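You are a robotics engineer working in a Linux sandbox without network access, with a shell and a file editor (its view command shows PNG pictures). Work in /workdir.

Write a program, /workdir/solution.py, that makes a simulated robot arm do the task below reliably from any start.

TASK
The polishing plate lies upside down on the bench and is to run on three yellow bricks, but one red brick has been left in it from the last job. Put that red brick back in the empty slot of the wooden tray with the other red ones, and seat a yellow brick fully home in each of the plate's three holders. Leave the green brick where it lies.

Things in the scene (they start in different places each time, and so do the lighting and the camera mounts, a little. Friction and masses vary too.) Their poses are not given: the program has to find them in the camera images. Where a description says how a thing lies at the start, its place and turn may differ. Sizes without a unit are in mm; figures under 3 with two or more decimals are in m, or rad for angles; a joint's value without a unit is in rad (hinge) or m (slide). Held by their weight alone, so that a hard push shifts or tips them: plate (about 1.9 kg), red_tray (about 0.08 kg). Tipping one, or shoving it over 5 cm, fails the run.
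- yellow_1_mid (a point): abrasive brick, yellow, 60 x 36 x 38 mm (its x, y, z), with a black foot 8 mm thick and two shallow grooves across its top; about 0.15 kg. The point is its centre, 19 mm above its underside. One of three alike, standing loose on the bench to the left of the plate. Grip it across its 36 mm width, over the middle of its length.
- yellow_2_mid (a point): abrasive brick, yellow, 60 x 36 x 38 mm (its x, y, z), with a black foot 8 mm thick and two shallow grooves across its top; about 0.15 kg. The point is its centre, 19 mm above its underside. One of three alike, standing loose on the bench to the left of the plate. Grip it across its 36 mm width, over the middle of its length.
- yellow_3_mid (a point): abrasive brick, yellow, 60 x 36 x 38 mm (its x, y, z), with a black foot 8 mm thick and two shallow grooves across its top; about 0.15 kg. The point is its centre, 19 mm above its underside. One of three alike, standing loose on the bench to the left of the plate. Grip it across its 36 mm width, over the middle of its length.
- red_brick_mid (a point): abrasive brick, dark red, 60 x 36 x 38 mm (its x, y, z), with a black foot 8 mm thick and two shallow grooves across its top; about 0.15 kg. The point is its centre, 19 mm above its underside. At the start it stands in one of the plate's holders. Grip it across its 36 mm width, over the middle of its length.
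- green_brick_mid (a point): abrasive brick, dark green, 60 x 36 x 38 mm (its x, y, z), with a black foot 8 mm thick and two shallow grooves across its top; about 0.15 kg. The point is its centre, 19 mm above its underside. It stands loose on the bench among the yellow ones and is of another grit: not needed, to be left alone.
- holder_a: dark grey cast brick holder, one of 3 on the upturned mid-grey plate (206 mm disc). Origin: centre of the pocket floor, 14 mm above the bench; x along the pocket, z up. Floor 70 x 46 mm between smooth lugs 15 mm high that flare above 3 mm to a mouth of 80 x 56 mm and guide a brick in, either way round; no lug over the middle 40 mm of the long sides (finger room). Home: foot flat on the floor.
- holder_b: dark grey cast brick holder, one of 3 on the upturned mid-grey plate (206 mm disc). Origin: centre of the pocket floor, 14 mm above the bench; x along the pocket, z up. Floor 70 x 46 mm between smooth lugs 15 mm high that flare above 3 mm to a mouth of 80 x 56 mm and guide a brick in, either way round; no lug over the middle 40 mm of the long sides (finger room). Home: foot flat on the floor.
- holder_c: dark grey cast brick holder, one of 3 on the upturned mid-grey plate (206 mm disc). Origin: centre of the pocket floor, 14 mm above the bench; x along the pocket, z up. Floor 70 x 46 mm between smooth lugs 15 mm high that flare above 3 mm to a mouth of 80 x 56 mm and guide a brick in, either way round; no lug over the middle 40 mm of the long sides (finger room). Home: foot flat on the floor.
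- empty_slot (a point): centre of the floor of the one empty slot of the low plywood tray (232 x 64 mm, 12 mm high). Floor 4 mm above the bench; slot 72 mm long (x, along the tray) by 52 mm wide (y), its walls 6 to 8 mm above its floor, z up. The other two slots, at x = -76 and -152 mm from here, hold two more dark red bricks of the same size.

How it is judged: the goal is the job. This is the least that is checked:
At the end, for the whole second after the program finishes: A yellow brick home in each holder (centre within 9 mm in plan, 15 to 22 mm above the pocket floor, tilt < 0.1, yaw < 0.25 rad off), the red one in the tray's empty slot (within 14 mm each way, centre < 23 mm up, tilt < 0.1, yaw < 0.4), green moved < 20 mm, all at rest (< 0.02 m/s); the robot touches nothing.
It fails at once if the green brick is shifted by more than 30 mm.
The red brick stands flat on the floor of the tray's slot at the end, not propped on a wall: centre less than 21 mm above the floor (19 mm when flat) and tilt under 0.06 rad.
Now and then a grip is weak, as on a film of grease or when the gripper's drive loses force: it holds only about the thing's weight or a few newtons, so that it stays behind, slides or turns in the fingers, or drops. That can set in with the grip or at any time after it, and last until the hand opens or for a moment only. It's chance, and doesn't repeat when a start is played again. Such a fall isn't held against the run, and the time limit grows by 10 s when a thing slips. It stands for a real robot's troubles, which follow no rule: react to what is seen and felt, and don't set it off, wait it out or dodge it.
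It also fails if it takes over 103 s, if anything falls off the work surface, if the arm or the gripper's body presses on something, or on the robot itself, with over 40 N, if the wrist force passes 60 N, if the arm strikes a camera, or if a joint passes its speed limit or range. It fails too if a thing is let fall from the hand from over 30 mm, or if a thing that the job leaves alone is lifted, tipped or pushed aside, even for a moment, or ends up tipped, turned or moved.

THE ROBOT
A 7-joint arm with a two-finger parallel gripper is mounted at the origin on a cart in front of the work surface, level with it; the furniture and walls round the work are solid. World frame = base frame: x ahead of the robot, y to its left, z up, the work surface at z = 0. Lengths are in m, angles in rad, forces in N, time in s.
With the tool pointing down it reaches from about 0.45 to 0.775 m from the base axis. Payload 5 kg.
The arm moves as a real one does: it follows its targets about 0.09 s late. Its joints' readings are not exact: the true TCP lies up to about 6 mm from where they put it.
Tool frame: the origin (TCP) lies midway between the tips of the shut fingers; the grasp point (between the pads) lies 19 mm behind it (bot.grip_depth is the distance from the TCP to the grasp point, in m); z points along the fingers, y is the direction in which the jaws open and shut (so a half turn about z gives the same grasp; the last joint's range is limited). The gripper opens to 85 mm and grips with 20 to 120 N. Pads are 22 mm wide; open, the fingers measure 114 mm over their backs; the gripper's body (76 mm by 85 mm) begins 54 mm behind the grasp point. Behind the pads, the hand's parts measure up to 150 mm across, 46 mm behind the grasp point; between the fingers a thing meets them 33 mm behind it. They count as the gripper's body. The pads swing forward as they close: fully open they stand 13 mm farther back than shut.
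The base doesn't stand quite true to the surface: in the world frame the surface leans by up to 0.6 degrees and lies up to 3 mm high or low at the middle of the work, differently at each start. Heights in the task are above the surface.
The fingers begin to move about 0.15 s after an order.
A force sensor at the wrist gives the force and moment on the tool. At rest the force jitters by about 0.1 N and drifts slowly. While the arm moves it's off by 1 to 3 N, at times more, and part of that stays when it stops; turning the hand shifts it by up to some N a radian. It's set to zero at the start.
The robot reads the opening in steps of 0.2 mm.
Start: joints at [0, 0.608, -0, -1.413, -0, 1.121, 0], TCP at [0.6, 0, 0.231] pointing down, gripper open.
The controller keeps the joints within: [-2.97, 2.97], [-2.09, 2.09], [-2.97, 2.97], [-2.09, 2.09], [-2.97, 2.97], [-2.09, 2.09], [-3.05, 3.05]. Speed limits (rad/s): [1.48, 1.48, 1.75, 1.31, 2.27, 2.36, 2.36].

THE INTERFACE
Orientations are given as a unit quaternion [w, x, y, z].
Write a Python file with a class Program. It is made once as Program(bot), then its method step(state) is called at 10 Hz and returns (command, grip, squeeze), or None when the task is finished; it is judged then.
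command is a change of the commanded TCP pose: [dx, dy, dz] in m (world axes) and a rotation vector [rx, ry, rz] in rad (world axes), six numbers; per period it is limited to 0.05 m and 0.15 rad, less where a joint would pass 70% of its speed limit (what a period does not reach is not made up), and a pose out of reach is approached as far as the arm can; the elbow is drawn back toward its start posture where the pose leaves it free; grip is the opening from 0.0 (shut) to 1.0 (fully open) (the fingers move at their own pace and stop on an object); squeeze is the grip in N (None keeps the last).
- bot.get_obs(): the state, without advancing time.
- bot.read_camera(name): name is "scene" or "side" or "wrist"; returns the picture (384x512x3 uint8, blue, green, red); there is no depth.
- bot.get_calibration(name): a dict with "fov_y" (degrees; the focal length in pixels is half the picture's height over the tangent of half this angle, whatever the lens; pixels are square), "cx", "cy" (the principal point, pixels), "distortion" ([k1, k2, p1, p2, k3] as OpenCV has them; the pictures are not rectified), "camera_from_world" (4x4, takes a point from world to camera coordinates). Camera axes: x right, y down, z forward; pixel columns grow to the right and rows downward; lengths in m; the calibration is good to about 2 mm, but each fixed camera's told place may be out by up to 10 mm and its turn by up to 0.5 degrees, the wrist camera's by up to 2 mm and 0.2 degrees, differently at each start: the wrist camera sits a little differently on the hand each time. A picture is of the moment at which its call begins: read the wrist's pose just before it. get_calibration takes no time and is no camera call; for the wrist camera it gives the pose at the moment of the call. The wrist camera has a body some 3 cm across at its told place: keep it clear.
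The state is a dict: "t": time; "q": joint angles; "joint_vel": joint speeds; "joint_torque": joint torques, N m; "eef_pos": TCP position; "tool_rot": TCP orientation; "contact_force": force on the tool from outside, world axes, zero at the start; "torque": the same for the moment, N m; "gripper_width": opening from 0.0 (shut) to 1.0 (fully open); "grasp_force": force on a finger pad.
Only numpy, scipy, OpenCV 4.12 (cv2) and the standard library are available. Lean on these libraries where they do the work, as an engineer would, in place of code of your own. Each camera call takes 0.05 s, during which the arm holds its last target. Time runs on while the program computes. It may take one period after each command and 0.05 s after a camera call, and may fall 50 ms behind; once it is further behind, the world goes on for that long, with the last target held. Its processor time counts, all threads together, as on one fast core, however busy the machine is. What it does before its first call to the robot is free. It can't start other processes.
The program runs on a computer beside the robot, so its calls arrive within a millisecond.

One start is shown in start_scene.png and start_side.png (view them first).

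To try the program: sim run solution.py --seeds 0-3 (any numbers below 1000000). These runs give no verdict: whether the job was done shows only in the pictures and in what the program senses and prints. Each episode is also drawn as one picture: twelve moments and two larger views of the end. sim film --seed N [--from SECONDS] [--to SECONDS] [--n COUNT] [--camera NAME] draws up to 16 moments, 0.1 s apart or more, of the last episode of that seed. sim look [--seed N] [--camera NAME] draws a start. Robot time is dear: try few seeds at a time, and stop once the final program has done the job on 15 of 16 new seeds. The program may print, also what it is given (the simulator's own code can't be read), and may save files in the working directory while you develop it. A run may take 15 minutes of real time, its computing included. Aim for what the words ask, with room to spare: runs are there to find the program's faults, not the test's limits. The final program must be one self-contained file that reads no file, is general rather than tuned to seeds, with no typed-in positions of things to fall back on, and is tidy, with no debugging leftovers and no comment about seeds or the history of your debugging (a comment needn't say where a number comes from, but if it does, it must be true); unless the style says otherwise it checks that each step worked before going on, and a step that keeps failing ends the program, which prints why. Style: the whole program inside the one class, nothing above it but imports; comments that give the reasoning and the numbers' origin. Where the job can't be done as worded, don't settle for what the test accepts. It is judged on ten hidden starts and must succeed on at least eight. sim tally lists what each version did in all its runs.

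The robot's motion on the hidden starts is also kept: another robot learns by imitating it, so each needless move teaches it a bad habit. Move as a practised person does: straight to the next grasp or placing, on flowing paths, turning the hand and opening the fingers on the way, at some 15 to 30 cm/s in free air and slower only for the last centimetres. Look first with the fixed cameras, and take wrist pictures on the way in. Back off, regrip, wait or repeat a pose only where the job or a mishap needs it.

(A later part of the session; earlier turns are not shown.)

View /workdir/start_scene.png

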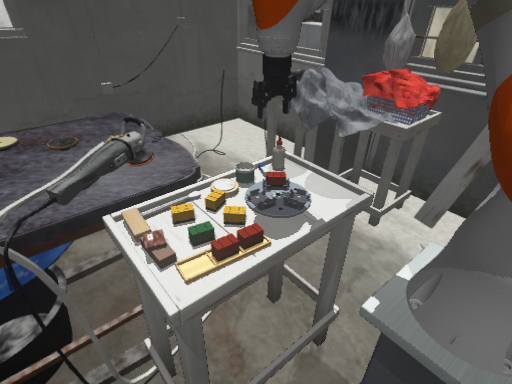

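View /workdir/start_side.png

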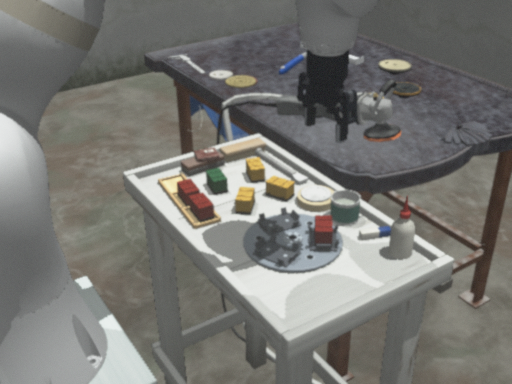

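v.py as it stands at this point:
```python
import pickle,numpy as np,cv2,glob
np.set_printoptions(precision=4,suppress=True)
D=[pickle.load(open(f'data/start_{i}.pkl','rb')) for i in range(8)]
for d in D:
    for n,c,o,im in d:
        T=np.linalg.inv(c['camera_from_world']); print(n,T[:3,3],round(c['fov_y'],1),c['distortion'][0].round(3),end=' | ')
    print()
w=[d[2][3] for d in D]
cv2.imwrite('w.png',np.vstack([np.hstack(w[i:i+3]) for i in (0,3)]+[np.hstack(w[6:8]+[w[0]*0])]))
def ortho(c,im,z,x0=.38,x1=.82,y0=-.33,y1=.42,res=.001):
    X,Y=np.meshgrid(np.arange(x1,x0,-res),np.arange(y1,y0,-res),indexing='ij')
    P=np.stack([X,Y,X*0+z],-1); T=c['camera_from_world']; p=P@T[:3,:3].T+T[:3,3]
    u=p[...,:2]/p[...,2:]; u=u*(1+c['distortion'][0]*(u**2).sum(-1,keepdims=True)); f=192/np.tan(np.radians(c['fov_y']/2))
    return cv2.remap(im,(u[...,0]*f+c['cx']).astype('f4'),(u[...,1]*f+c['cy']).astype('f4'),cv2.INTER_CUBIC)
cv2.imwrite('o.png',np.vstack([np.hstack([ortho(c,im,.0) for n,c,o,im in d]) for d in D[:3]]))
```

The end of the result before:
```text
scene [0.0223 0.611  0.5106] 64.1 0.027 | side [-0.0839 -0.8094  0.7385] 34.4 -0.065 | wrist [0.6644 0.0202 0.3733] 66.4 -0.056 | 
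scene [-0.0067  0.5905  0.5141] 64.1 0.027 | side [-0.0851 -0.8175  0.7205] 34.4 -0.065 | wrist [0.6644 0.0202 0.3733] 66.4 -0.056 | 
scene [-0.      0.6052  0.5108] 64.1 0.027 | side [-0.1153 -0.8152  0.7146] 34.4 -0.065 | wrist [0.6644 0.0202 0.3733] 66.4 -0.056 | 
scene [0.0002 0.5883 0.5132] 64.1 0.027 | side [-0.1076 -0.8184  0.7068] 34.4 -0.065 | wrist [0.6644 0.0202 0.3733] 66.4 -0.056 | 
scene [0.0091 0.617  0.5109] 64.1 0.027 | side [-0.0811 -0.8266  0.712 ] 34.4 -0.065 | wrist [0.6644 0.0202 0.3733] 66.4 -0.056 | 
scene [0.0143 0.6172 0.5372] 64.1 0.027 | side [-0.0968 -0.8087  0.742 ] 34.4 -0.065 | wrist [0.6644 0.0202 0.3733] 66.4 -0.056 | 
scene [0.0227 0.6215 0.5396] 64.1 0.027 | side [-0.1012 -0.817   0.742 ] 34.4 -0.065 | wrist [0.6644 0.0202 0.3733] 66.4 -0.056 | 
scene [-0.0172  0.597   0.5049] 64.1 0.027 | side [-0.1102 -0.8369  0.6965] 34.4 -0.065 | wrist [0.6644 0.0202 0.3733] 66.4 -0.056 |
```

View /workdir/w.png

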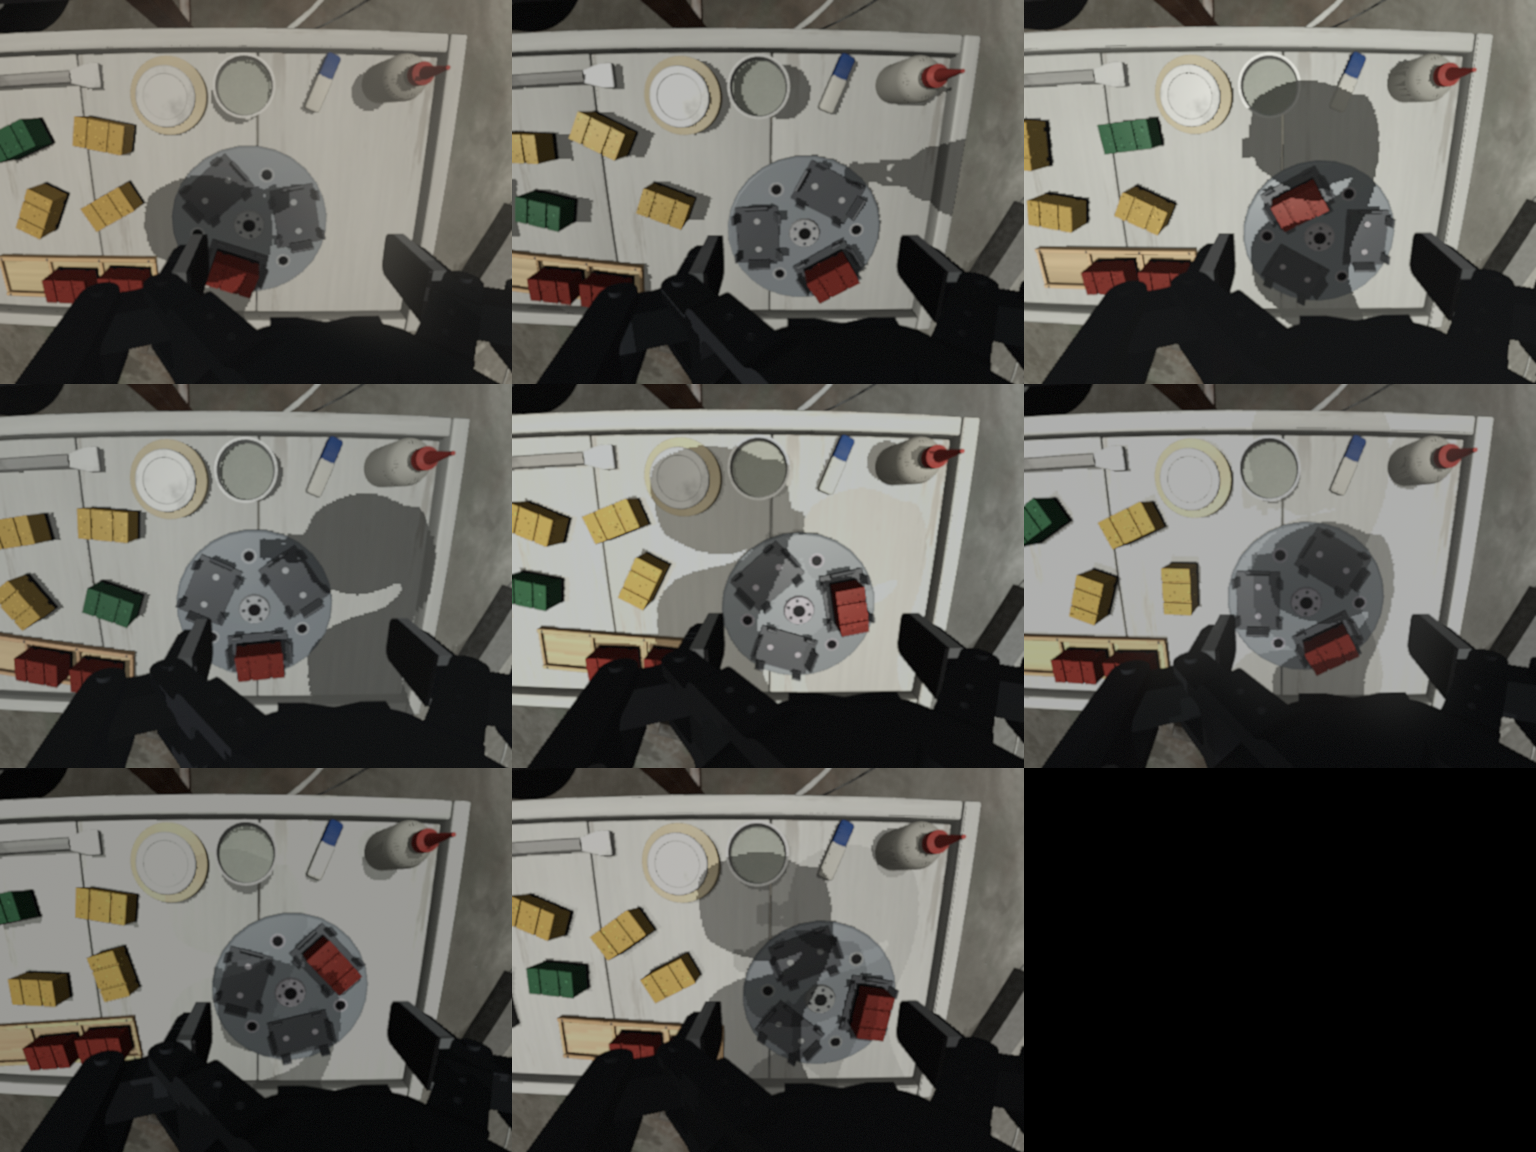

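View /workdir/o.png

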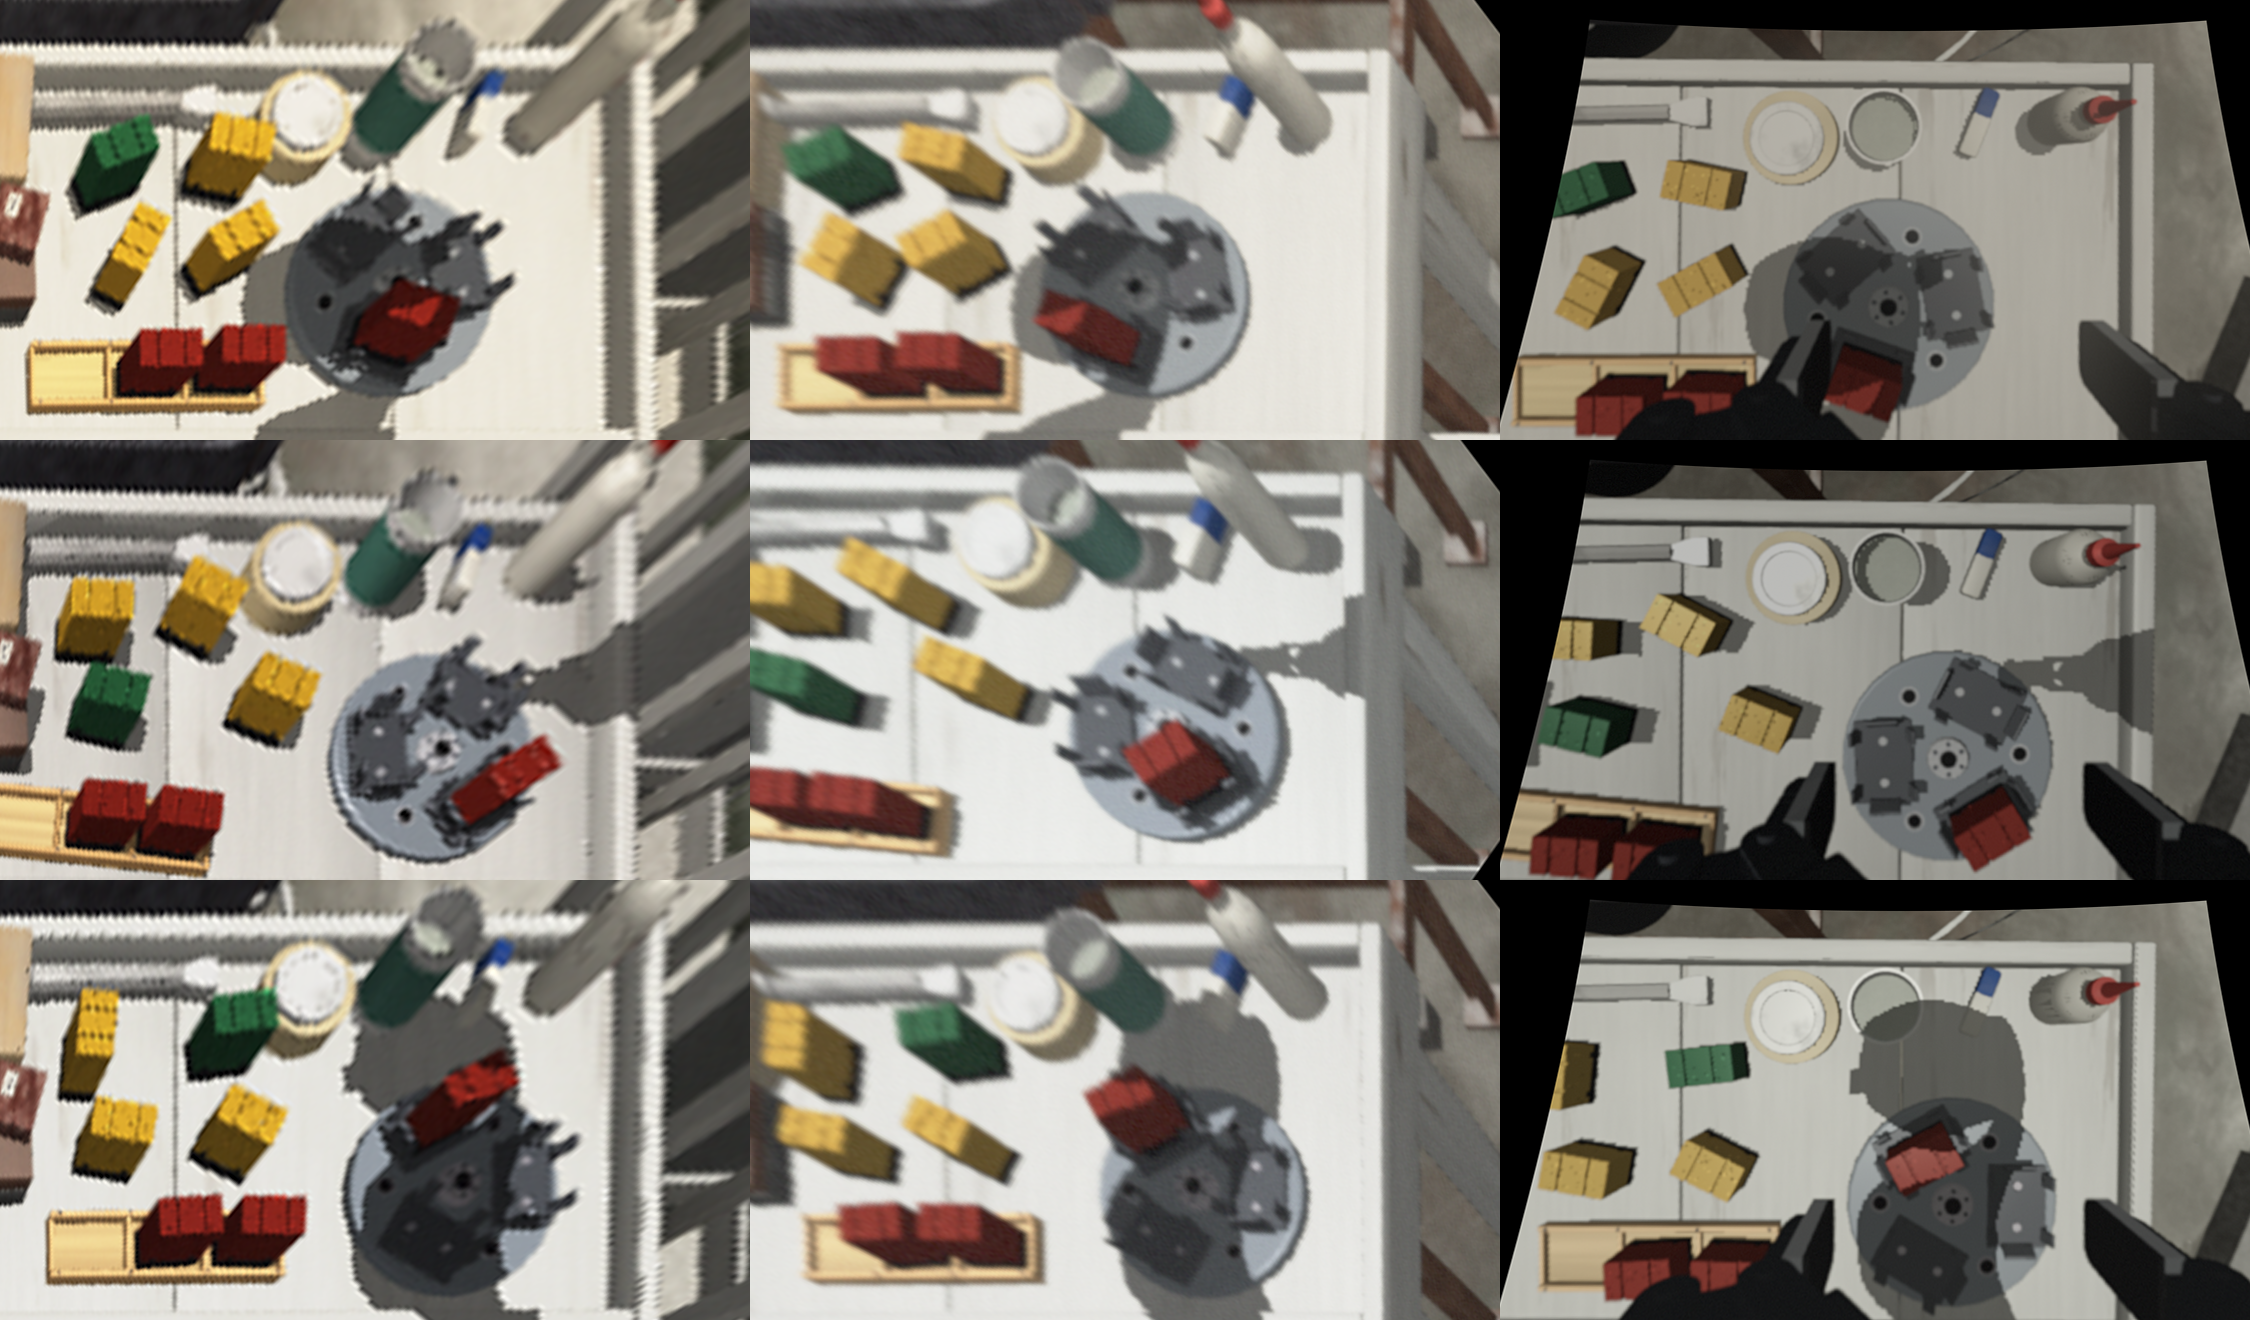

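```bash
cd /workdir; cat > lib.py <<'E'
import pickle,numpy as np,cv2,glob
np.set_printoptions(precision=4,suppress=True,linewidth=160)
def proj(c,P):
    T=c['camera_from_world']; p=P@T[:3,:3].T+T[:3,3]
    u=p[...,:2]/p[...,2:]; u=u*(1+c['distortion'][0]*(u**2).sum(-1,keepdims=True)); f=192/np.tan(np.radians(c['fov_y']/2))
    return u*f+[c['cx'],c['cy']]
def ortho(c,im,z,x0=.38,x1=.82,y0=-.33,y1=.42,res=.001):
    X,Y=np.meshgrid(np.arange(x1,x0,-res),np.arange(y1,y0,-res),indexing='ij')
    u=proj(c,np.stack([X,Y,X*0+z],-1)).astype('f4')
    return cv2.remap(im,u[...,0],u[...,1],cv2.INTER_CUBIC)
E
cat > v.py <<'E'
from lib import *
D=[pickle.load(open(f'data/start_{i}.pkl','rb')) for i in range(8)]
o=[ortho(d[2][1],d[2][3],.012,.40,.66,-.17,.15,.0006) for d in D]
o=[(255*(x/255.)**.6).astype('u1') for x in o]
cv2.imwrite('o.png',np.vstack([np.hstack(o[i:i+3]) for i in (0,3)]+[np.hstack(o[6:8]+[o[0]*0])]))
E
python3 v.py
```

View /workdir/o.png

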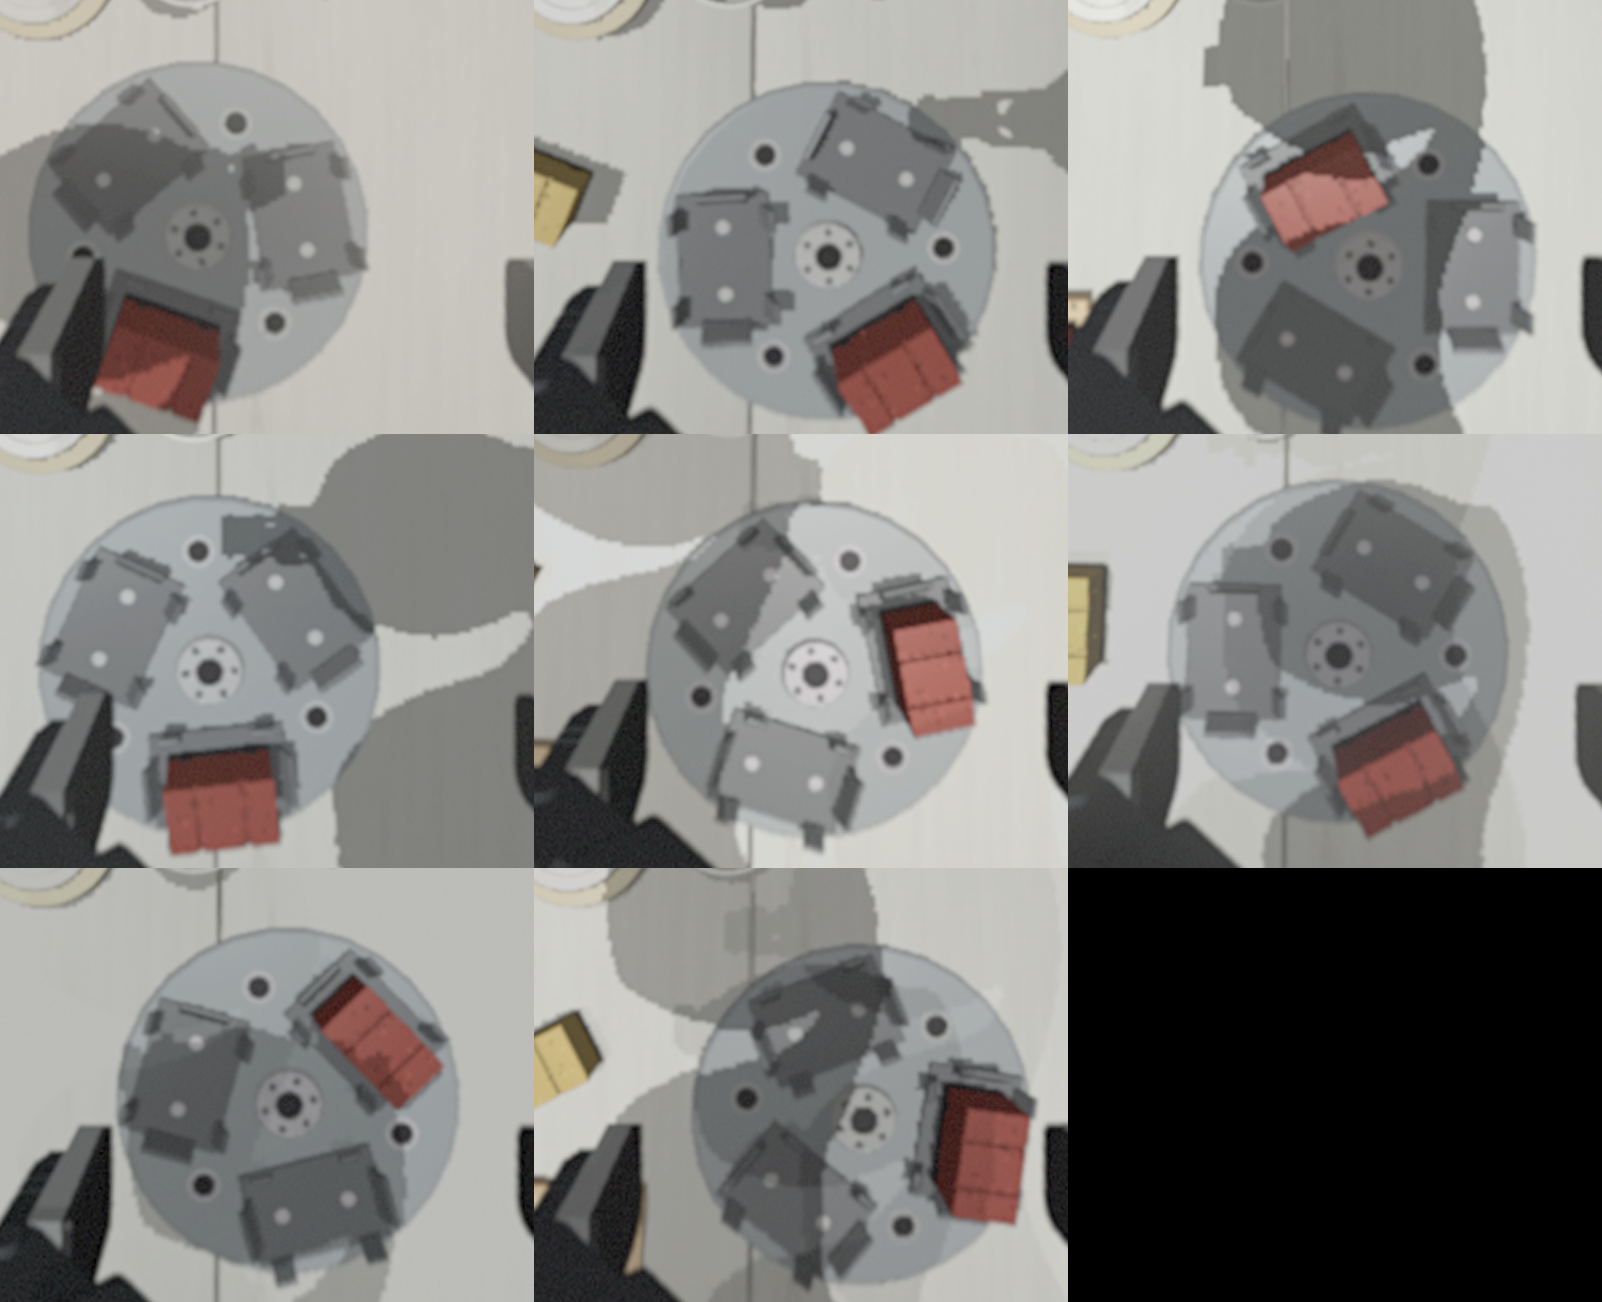

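```bash
cd /workdir; cat > v.py <<'E'
from lib import *
D=[pickle.load(open(f'data/start_{i}.pkl','rb')) for i in range(8)]
rows=[]
for d in [D[0],D[2],D[4],D[6]]:
    r=[]
    for n,c,o,im in d:
        if n=='scene': im=cv2.resize(im[140:300,110:350],None,fx=2.4,fy=2.4,interpolation=cv2.INTER_NEAREST)
        if n=='side': im=cv2.resize(im[130:290,140:380],None,fx=2.4,fy=2.4,interpolation=cv2.INTER_NEAREST)
        if n=='wrist': im=im[:,:384]
        h=cv2.cvtColor(im,cv2.COLOR_BGR2HSV)
        r.append(im)
    rows.append(np.hstack(r))
I=np.vstack(rows); cv2.imwrite('o.png',I)
h=cv2.cvtColor(I,cv2.COLOR_BGR2HSV).astype(int)
f=I.astype(float); mx=f.max(2); mn=f.min(2); S=(mx-mn)/(mx+8)
cv2.imwrite('w.png',cv2.applyColorMap((S*255).astype('u1'),cv2.COLORMAP_TURBO))
import collections
for name,k in (('scene',0),('side',1),('wrist',2)):
  for d in D[:8]:
    im=d[k][3]; c=d[k][1]; o=ortho(c,im,.02,.4,.72,-.15,.36,.002); h=cv2.cvtColor(o,cv2.COLOR_BGR2HSV); m=(h[...,1]>70)&(h[...,2]>90)&(h[...,0]>10)&(h[...,0]<35)
    print(name,'S',np.histogram(h[...,1][m],bins=np.arange(70,261,15))[0],'H',np.percentile(h[...,0][m],[5,50,95]))
E
python3 v.py
```

View /workdir/o.png

View /workdir/w.png

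```text
scene S [ 344  262  573  287  400  160   66   68  261 2195   54    4] H [18. 20. 24.]
scene S [ 402  369   72   62   59   55   77   87  329 2113   23    1] H [19. 20. 21.]
scene S [270 381 849 472 300  50  54  71 908 644  10   0] H [16. 21. 22.]
scene S [ 308  254  307  213  802  814  286 1349   49    0    0    0] H [16. 20. 22.]
scene S [ 673  653  340  300  431  111   54   95 1024  512    9    0] H [16. 23. 26.]
scene S [ 435  336  373  491  547  648  194 1283  181    2    0    0] H [15. 20. 25.]
scene S [ 428  446  388  295   95  481 1153 1037  571    4    0    0] H [15. 19. 24.]
scene S [771 270 318 377 251 334 146 665 793   0   0   0] H [16. 22. 25.]
side S [ 553  575  692  182  688 2431    0    0    0    0    0    0] H [17. 20. 23.]
side S [ 393  568  126  151 1253 1137    0    0    0    0    0    0] H [17. 21. 22.]
side S [ 731 1082  131  165 1310 1460    0    0    0    0    0    0] H [16. 20. 21.]
side S [ 304  375   97  171 1817 1182    2    0    0    0    0    0] H [15. 21. 22.]
side S [ 587 1014  186  118  415 2323   15    0    0    0    0    0] H [16. 20. 23.]
side S [ 541  962 1409  323 1303   19    0    0    0    0    0    0] H [17. 20. 22.]
side S [ 652  565   96  112 1008 1953    0    0    0    0    0    0] H [16. 21. 22.]
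side S [ 506 1437  836  283 1323    9    0    0    0    0    0    0] H [16. 21. 22.]
wrist S [ 719  456  318   60 1412  202    0    0    0    0    0    0] H [17. 20. 21.]
wrist S [286 338 641 514 310  11   0   0   0   0   0   0] H [17.   21.   22.05]
wrist S [1145  442   99  377  808   47    0    0    0    0    0    0] H [17. 20. 22.]
wrist S [226 383  48 472 935  24   0   0   0   0   0   0] H [16. 21. 22.]
wrist S [377 305  81 843 671  54   1   0   0   0   0   0] H [18. 22. 24.]
wrist S [400 146  71 766 836  40   0   0   0   0   0   0] H [19. 22. 24.]
wrist S [ 530  167   46   91 1447  144    0    0    0    0    0    0] H [18. 22. 23.]
wrist S [ 396  314  178   81 1413  116    1    0    0    0    0    0] H [17. 21. 22.]
```

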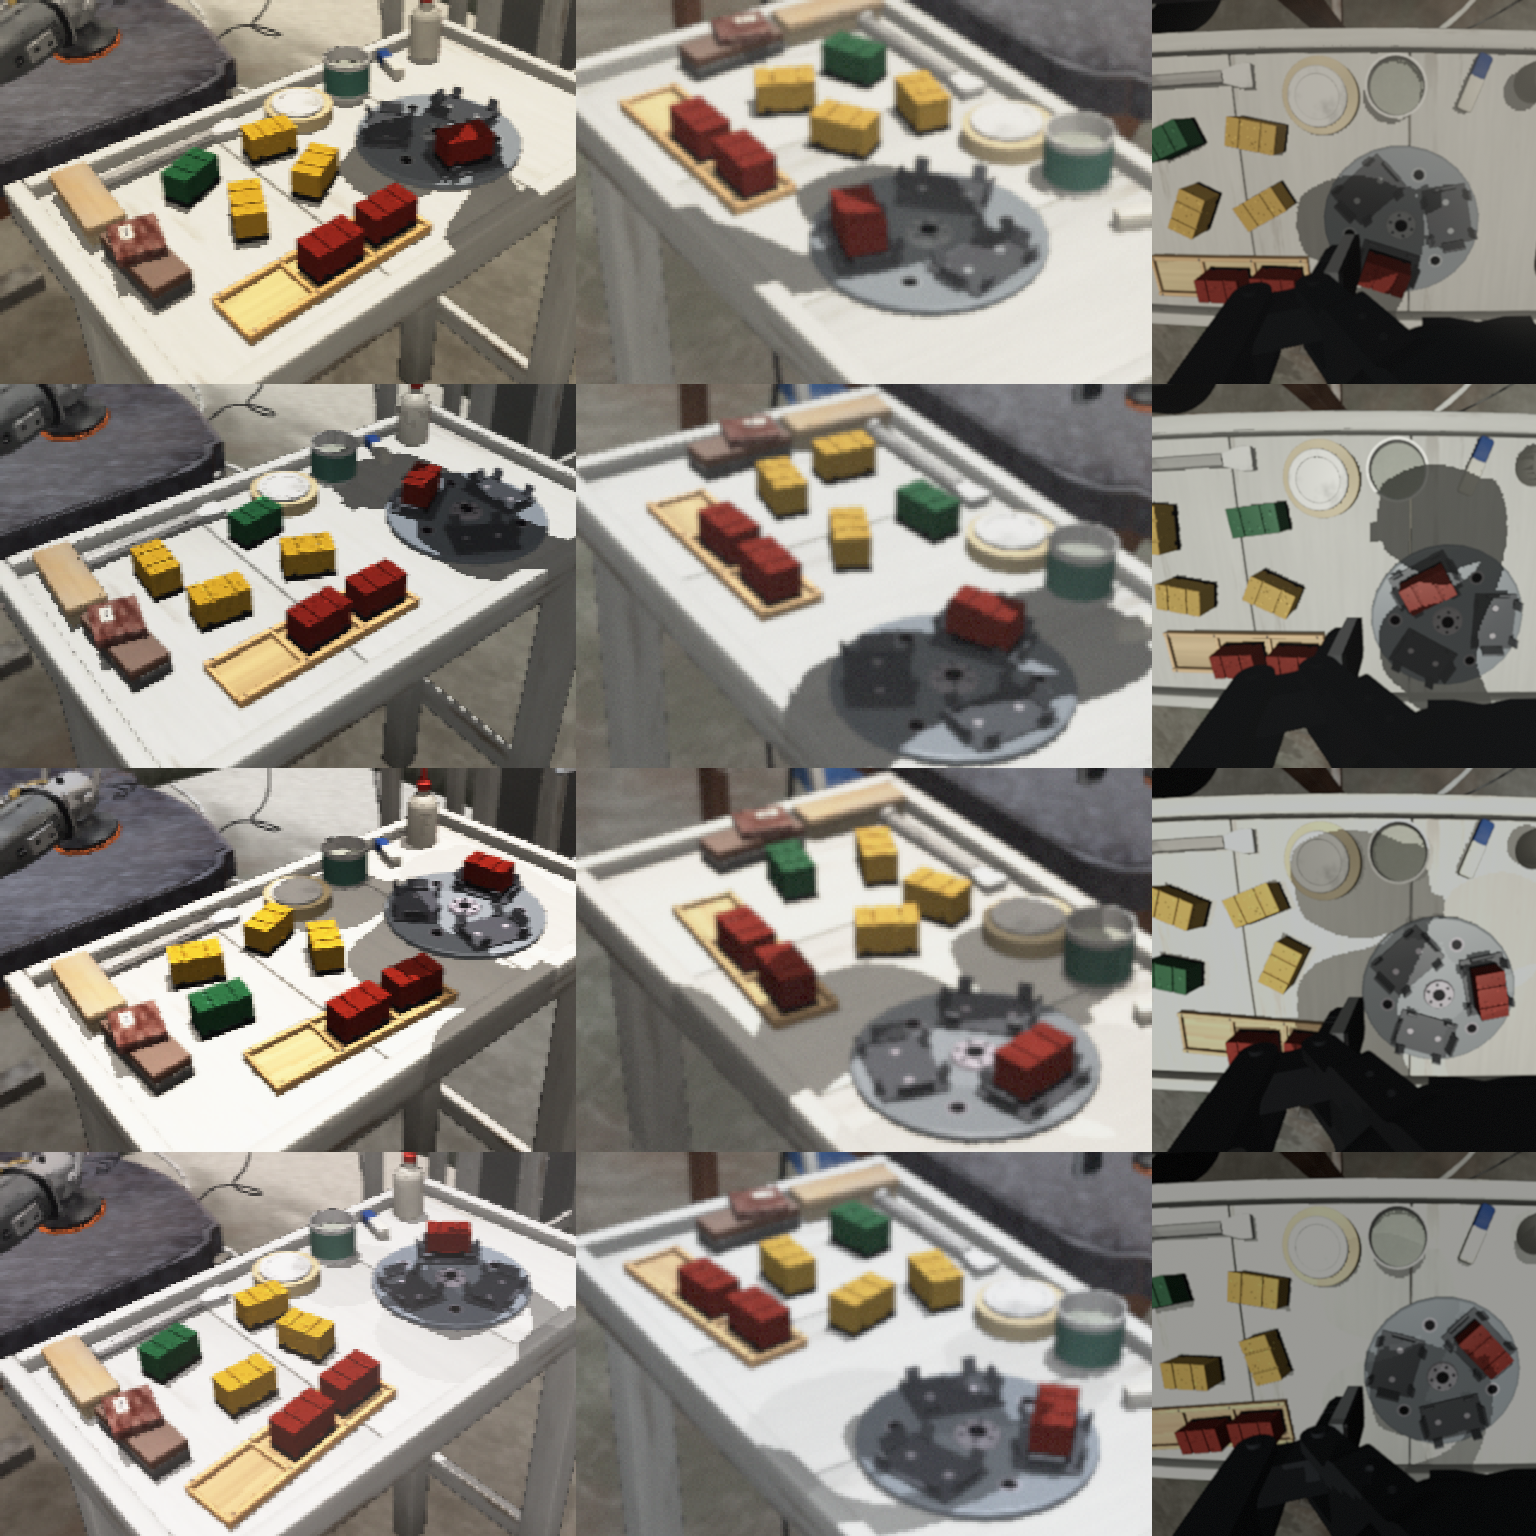

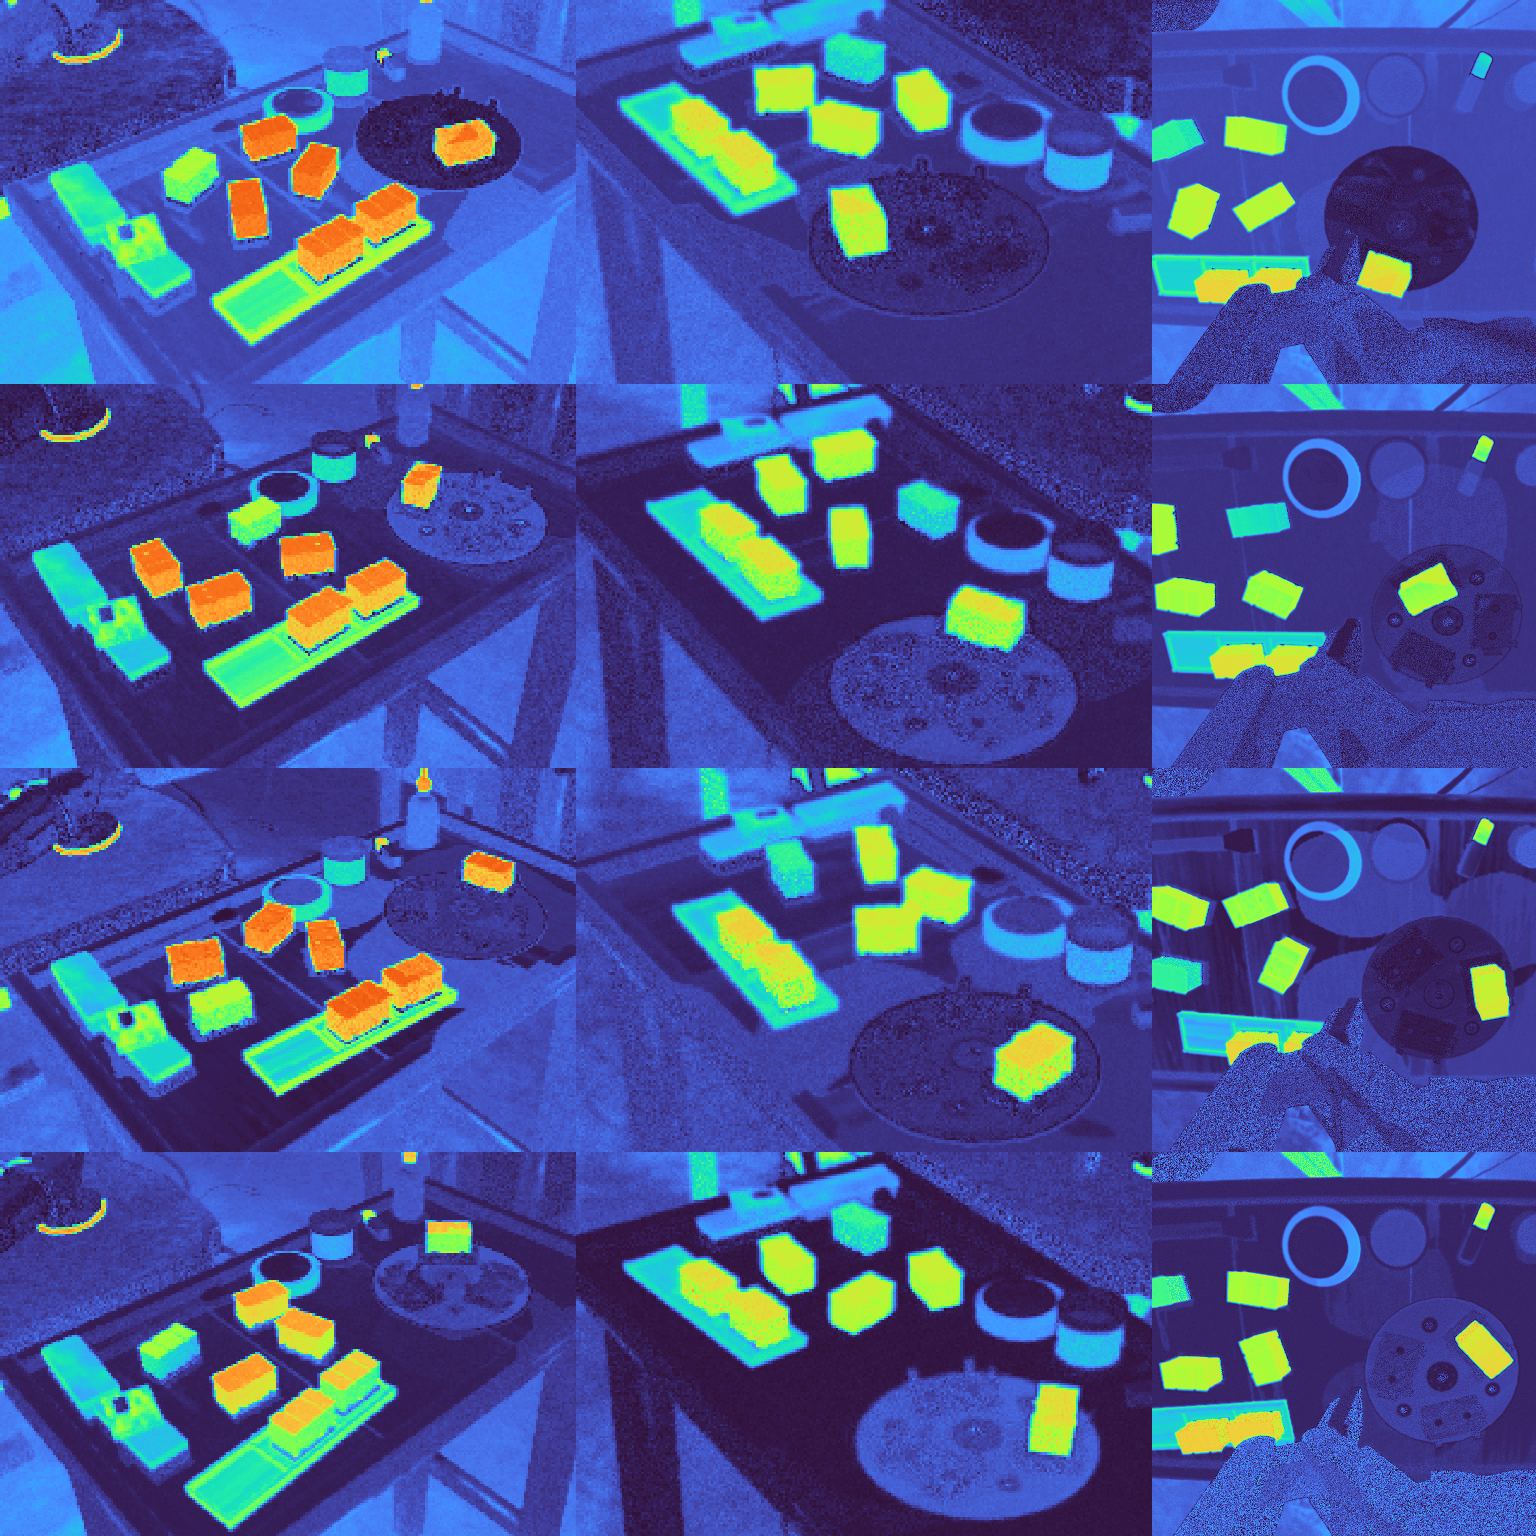

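```bash
cd /workdir; cat > probe.py <<'E'
import numpy as np, pickle
class Program:
    def __init__(s, bot):
        s.bot=bot; s.d=[]; s.log=[]; s.g=s.run()
    def shot(s):
        c=s.bot.get_calibration('wrist'); o=s.bot.get_obs(); s.d.append(('wrist',c,o,s.bot.read_camera('wrist')))
    def mv(s,d,n,g,mid=False):
        t=np.linspace(0,1,n+1); u=np.diff(t*t*(3-2*t))
        for i,k in enumerate(u):
            if mid and i==n//2: s.shot()
            yield np.array(d)*k,g,40
        for _ in range(4): yield np.zeros(6),g,40
        s.shot()
    def run(s):
        s.shot()
        yield from s.mv([-.08,0,-.12,0,0,0],10,.66,True)
        yield from s.mv([0,-.04,0,0,0,1.2],16,.42,True)
        yield from s.mv([0,.06,0,0,0,-2.4],30,.66,True)
        yield from s.mv([.08,.2,0,0,0,1.2],16,.66,True)
    def step(s, st):
        r=next(s.g,None); s.log.append((st,r))
        if r is None: pickle.dump((s.d,s.log),open('/workdir/data/probe.pkl','wb'))
        return r
E
sim run probe.py --seeds 3; cat > v.py <<'E'
from lib import *
d,log=pickle.load(open('data/probe.pkl','rb'))
from scipy.spatial.transform import Rotation as R
c=log[0][0]['eef_pos'].copy()
for st,r in log[:40]+log[66:]:
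    print('%.2f'%st['t'],st['eef_pos'],r and r[0][[0,1,2,5]],'%.3f'%st['gripper_width'],st['contact_force'].round(1))
for n,c,o,im in d:
    Rt=R.from_quat(o['tool_rot'],scalar_first=True); T=np.linalg.inv(c['camera_from_world']); print(Rt.inv().apply(T[:3,3]-o['eef_pos']),(Rt.inv()*R.from_matrix(T[:3,:3])).as_rotvec())
w=[x[3] for x in d]
cv2.imwrite('w.png',np.vstack([np.hstack(w[i:i+3]) for i in (0,3,6)]))
E
python3 v.py
```

View /workdir/w.png

```text
seed 3: ran (10.55 s)
  peaks (forces smoothed over 0.04 s; joint_speed as a share of its limit): {'wrist_N': 3.52, 'joint_speed': 0.46}
seed 3 drawn, picture: /workdir/pics/film_9_3.png
1 run
0.00 [0.6    0.     0.2313] [-0.0022  0.     -0.0034  0.    ] 1.001 [0. 0. 0.]
0.15 [ 0.5993 -0.      0.2302] [-0.0061  0.     -0.0091  0.    ] 1.001 [ 0.  -0.1  0.3]
0.25 [ 0.5961 -0.      0.2254] [-0.009   0.     -0.0134  0.    ] 0.936 [0.1 0.3 0.3]
0.35 [ 0.5895 -0.      0.2153] [-0.0109  0.     -0.0163  0.    ] 0.775 [ 0.3 -0.2 -0.4]
0.45 [0.5802 0.     0.2013] [-0.0118  0.     -0.0178  0.    ] 0.660 [-0.1 -0.3 -0.1]
0.55 [ 0.5692 -0.      0.1847] [-0.0118  0.     -0.0178  0.    ] 0.660 [0.7 0.1 0.7]
0.70 [ 0.5567 -0.      0.166 ] [-0.0109  0.     -0.0163  0.    ] 0.660 [1.7 0.1 1.8]
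0.80 [0.5459 0.     0.1498] [-0.009   0.     -0.0134  0.    ] 0.660 [-0.   0.2 -1.2]
0.90 [ 0.5354 -0.      0.1343] [-0.0061  0.     -0.0091  0.    ] 0.660 [-0.   0.8 -1.2]
1.00 [0.5271 0.     0.122 ] [-0.0022  0.     -0.0034  0.    ] 0.660 [-0.5  0.  -1.1]
1.10 [0.5219 0.     0.1144] [0. 0. 0. 0.] 0.660 [-0.5  0.  -1. ]
1.20 [ 0.5201 -0.      0.1116] [0. 0. 0. 0.] 0.660 [-0.5 -0.4 -0.9]
1.30 [ 0.52   -0.      0.1113] [0. 0. 0. 0.] 0.660 [-0.4 -0.4 -0.3]
1.40 [0.52   0.     0.1113] [0. 0. 0. 0.] 0.660 [ 0.  -0.2 -0.6]
1.50 [0.52   0.     0.1113] [ 0.     -0.0004  0.      0.0135] 0.660 [-0.3 -0.6 -0.4]
1.65 [ 0.52   -0.0001  0.1113] [ 0.     -0.0013  0.      0.0381] 0.660 [-0.4 -0.2 -0.2]
1.75 [ 0.52   -0.0008  0.1113] [ 0.     -0.002   0.      0.0592] 0.591 [ 0.2 -0.5  0. ]
1.85 [ 0.52   -0.0022  0.1113] [ 0.     -0.0026  0.      0.0768] 0.427 [-0.1 -0.6 -0.2]
1.95 [ 0.52   -0.0043  0.1113] [ 0.     -0.003   0.      0.0908] 0.420 [ 0.3 -1.1 -0.1]
2.05 [ 0.52   -0.007   0.1113] [ 0.     -0.0034  0.      0.1014] 0.420 [-0.7  0.1 -0.4]
2.15 [ 0.52   -0.0101  0.1113] [ 0.     -0.0036  0.      0.1084] 0.420 [-0.6  0.1  0.1]
2.25 [ 0.52   -0.0135  0.1113] [ 0.     -0.0037  0.      0.1119] 0.420 [ 0.1  0.1 -0.3]
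2.35 [ 0.52   -0.0171  0.1113] [ 0.     -0.0037  0.      0.1119] 0.420 [ 0.3  0.6 -0.4]
2.50 [ 0.52   -0.0211  0.1113] [ 0.     -0.0036  0.      0.1084] 0.420 [-0.2 -0.1 -0.4]
2.60 [ 0.52   -0.0245  0.1113] [ 0.     -0.0034  0.      0.1014] 0.420 [-0.   0.2 -1. ]
2.70 [ 0.52   -0.0281  0.1113] [ 0.     -0.003   0.      0.0908] 0.420 [-0.   0.2 -1.4]
2.80 [ 0.52   -0.0314  0.1113] [ 0.     -0.0026  0.      0.0768] 0.420 [-0.2 -0.8 -0.8]
2.90 [ 0.52   -0.0343  0.1113] [ 0.     -0.002   0.      0.0592] 0.420 [-0.4 -0.  -1. ]
3.00 [ 0.52   -0.0367  0.1113] [ 0.     -0.0013  0.      0.0381] 0.420 [-0.7 -0.3 -0.7]
3.10 [ 0.52   -0.0385  0.1113] [ 0.     -0.0004  0.      0.0135] 0.420 [-0.9 -0.6 -0.5]
3.20 [ 0.52   -0.0396  0.1113] [0. 0. 0. 0.] 0.420 [-0.1 -0.1 -0.4]
3.30 [ 0.52   -0.04    0.1113] [0. 0. 0. 0.] 0.420 [-0.2 -0.3 -0.4]
3.40 [ 0.52   -0.04    0.1113] [0. 0. 0. 0.] 0.420 [-0.3 -0.2 -0.6]
3.50 [ 0.52   -0.04    0.1113] [0. 0. 0. 0.] 0.420 [-0.5 -0.2 -0.6]
3.60 [ 0.52   -0.04    0.1113] [ 0.      0.0002  0.     -0.0078] 0.420 [-0.7 -0.2 -0.5]
3.75 [ 0.52   -0.0399  0.1113] [ 0.      0.0006  0.     -0.0228] 0.420 [-0.5  0.3 -0.4]
3.85 [ 0.52   -0.0397  0.1113] [ 0.      0.0009  0.     -0.0366] 0.490 [-0.7 -0.3 -0.3]
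3.95 [ 0.52   -0.039   0.1113] [ 0.      0.0012  0.     -0.0494] 0.651 [ 0.1  0.1 -0.2]
4.05 [ 0.52   -0.038   0.1113] [ 0.      0.0015  0.     -0.0612] 0.660 [-0.7 -0.4 -0.1]
4.15 [ 0.52   -0.0367  0.1113] [ 0.      0.0018  0.     -0.0718] 0.660 [ 0.1 -0.4 -0.8]
6.90 [0.52   0.02   0.1113] [0. 0. 0. 0.] 0.660 [-0.2 -0.6 -0.6]
7.00 [0.52   0.02   0.1113] [0. 0. 0. 0.] 0.660 [-0.1 -0.6 -0.2]
7.10 [0.52   0.02   0.1113] [0.0009 0.0022 0.     0.0135] 0.660 [-0.4 -0.3 -0.2]
7.25 [0.5203 0.0207 0.1113] [0.0025 0.0063 0.     0.0381] 0.660 [ 0.1 -0.9 -0.5]
7.35 [0.5216 0.024  0.1113] [0.0039 0.0099 0.     0.0592] 0.660 [-0.6 -1.  -0.5]
7.45 [0.5245 0.0311 0.1113] [0.0051 0.0128 0.     0.0768] 0.660 [-0.4 -0.6 -0.1]
7.55 [0.5287 0.0416 0.1113] [0.0061 0.0151 0.     0.0908] 0.660 [ 0.2 -1.3 -1.3]
7.65 [0.534  0.0549 0.1113] [0.0068 0.0169 0.     0.1014] 0.660 [-0.3 -1.2 -0. ]
7.75 [0.5402 0.0704 0.1113] [0.0072 0.0181 0.     0.1084] 0.660 [-0.4 -0.4 -0.4]
7.85 [0.5471 0.0875 0.1113] [0.0075 0.0187 0.     0.1119] 0.660 [-0.5 -1.9  0.1]
7.95 [0.5544 0.1057 0.1113] [0.0075 0.0187 0.     0.1119] 0.660 [-0.5 -0.1  0.3]
8.10 [0.5623 0.1254 0.1113] [0.0072 0.0181 0.     0.1084] 0.660 [-0.3 -2.4 -0.3]
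8.20 [0.5692 0.1428 0.1113] [0.0068 0.0169 0.     0.1014] 0.660 [-1.  -0.8 -0.6]
8.30 [0.5763 0.1605 0.1113] [0.0061 0.0151 0.     0.0908] 0.660 [-0.8  0.2  1.1]
8.40 [0.5828 0.177  0.1113] [0.0051 0.0128 0.     0.0768] 0.660 [-0.4 -1.4  0.3]
8.50 [0.5887 0.1915 0.1114] [0.0039 0.0099 0.     0.0592] 0.660 [ 0.3 -0.1 -0.1]
8.60 [0.5934 0.2036 0.1113] [0.0025 0.0063 0.     0.0381] 0.660 [ 0.3  0.4 -0. ]
8.70 [0.597  0.2126 0.1113] [0.0009 0.0022 0.     0.0135] 0.660 [ 0.1  0.4 -0.4]
8.80 [0.5991 0.218  0.1113] [0. 0. 0. 0.] 0.660 [-0.2  0.5 -0.3]
8.90 [0.5999 0.2198 0.1113] [0. 0. 0. 0.] 0.660 [-0.1  0.1 -0.6]
9.00 [0.6    0.22   0.1113] [0. 0. 0. 0.] 0.660 [ 0.3 -0.2 -0.6]
9.10 [0.6    0.22   0.1113] [0. 0. 0. 0.] 0.660 [ 0.  -0.  -0.4]
9.20 [0.6    0.22   0.1113] None 0.660 [-0.1 -0.3 -0.8]
[ 0.0644 -0.0202 -0.142 ] [-0.2047 -0.2052  1.5621]
[ 0.0644 -0.0202 -0.142 ] [-0.2047 -0.2052  1.5621]
[ 0.0644 -0.0202 -0.142 ] [-0.2047 -0.2052  1.5621]
[ 0.0644 -0.0202 -0.142 ] [-0.2047 -0.2052  1.5621]
[ 0.0644 -0.0202 -0.142 ] [-0.2047 -0.2052  1.5621]
[ 0.0644 -0.0202 -0.142 ] [-0.2047 -0.2052  1.5621]
[ 0.0644 -0.0202 -0.142 ] [-0.2047 -0.2052  1.5621]
[ 0.0644 -0.0202 -0.142 ] [-0.2047 -0.2052  1.5621]
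[ 0.0644 -0.0202 -0.142 ] [-0.2047 -0.2052  1.562 ]
```

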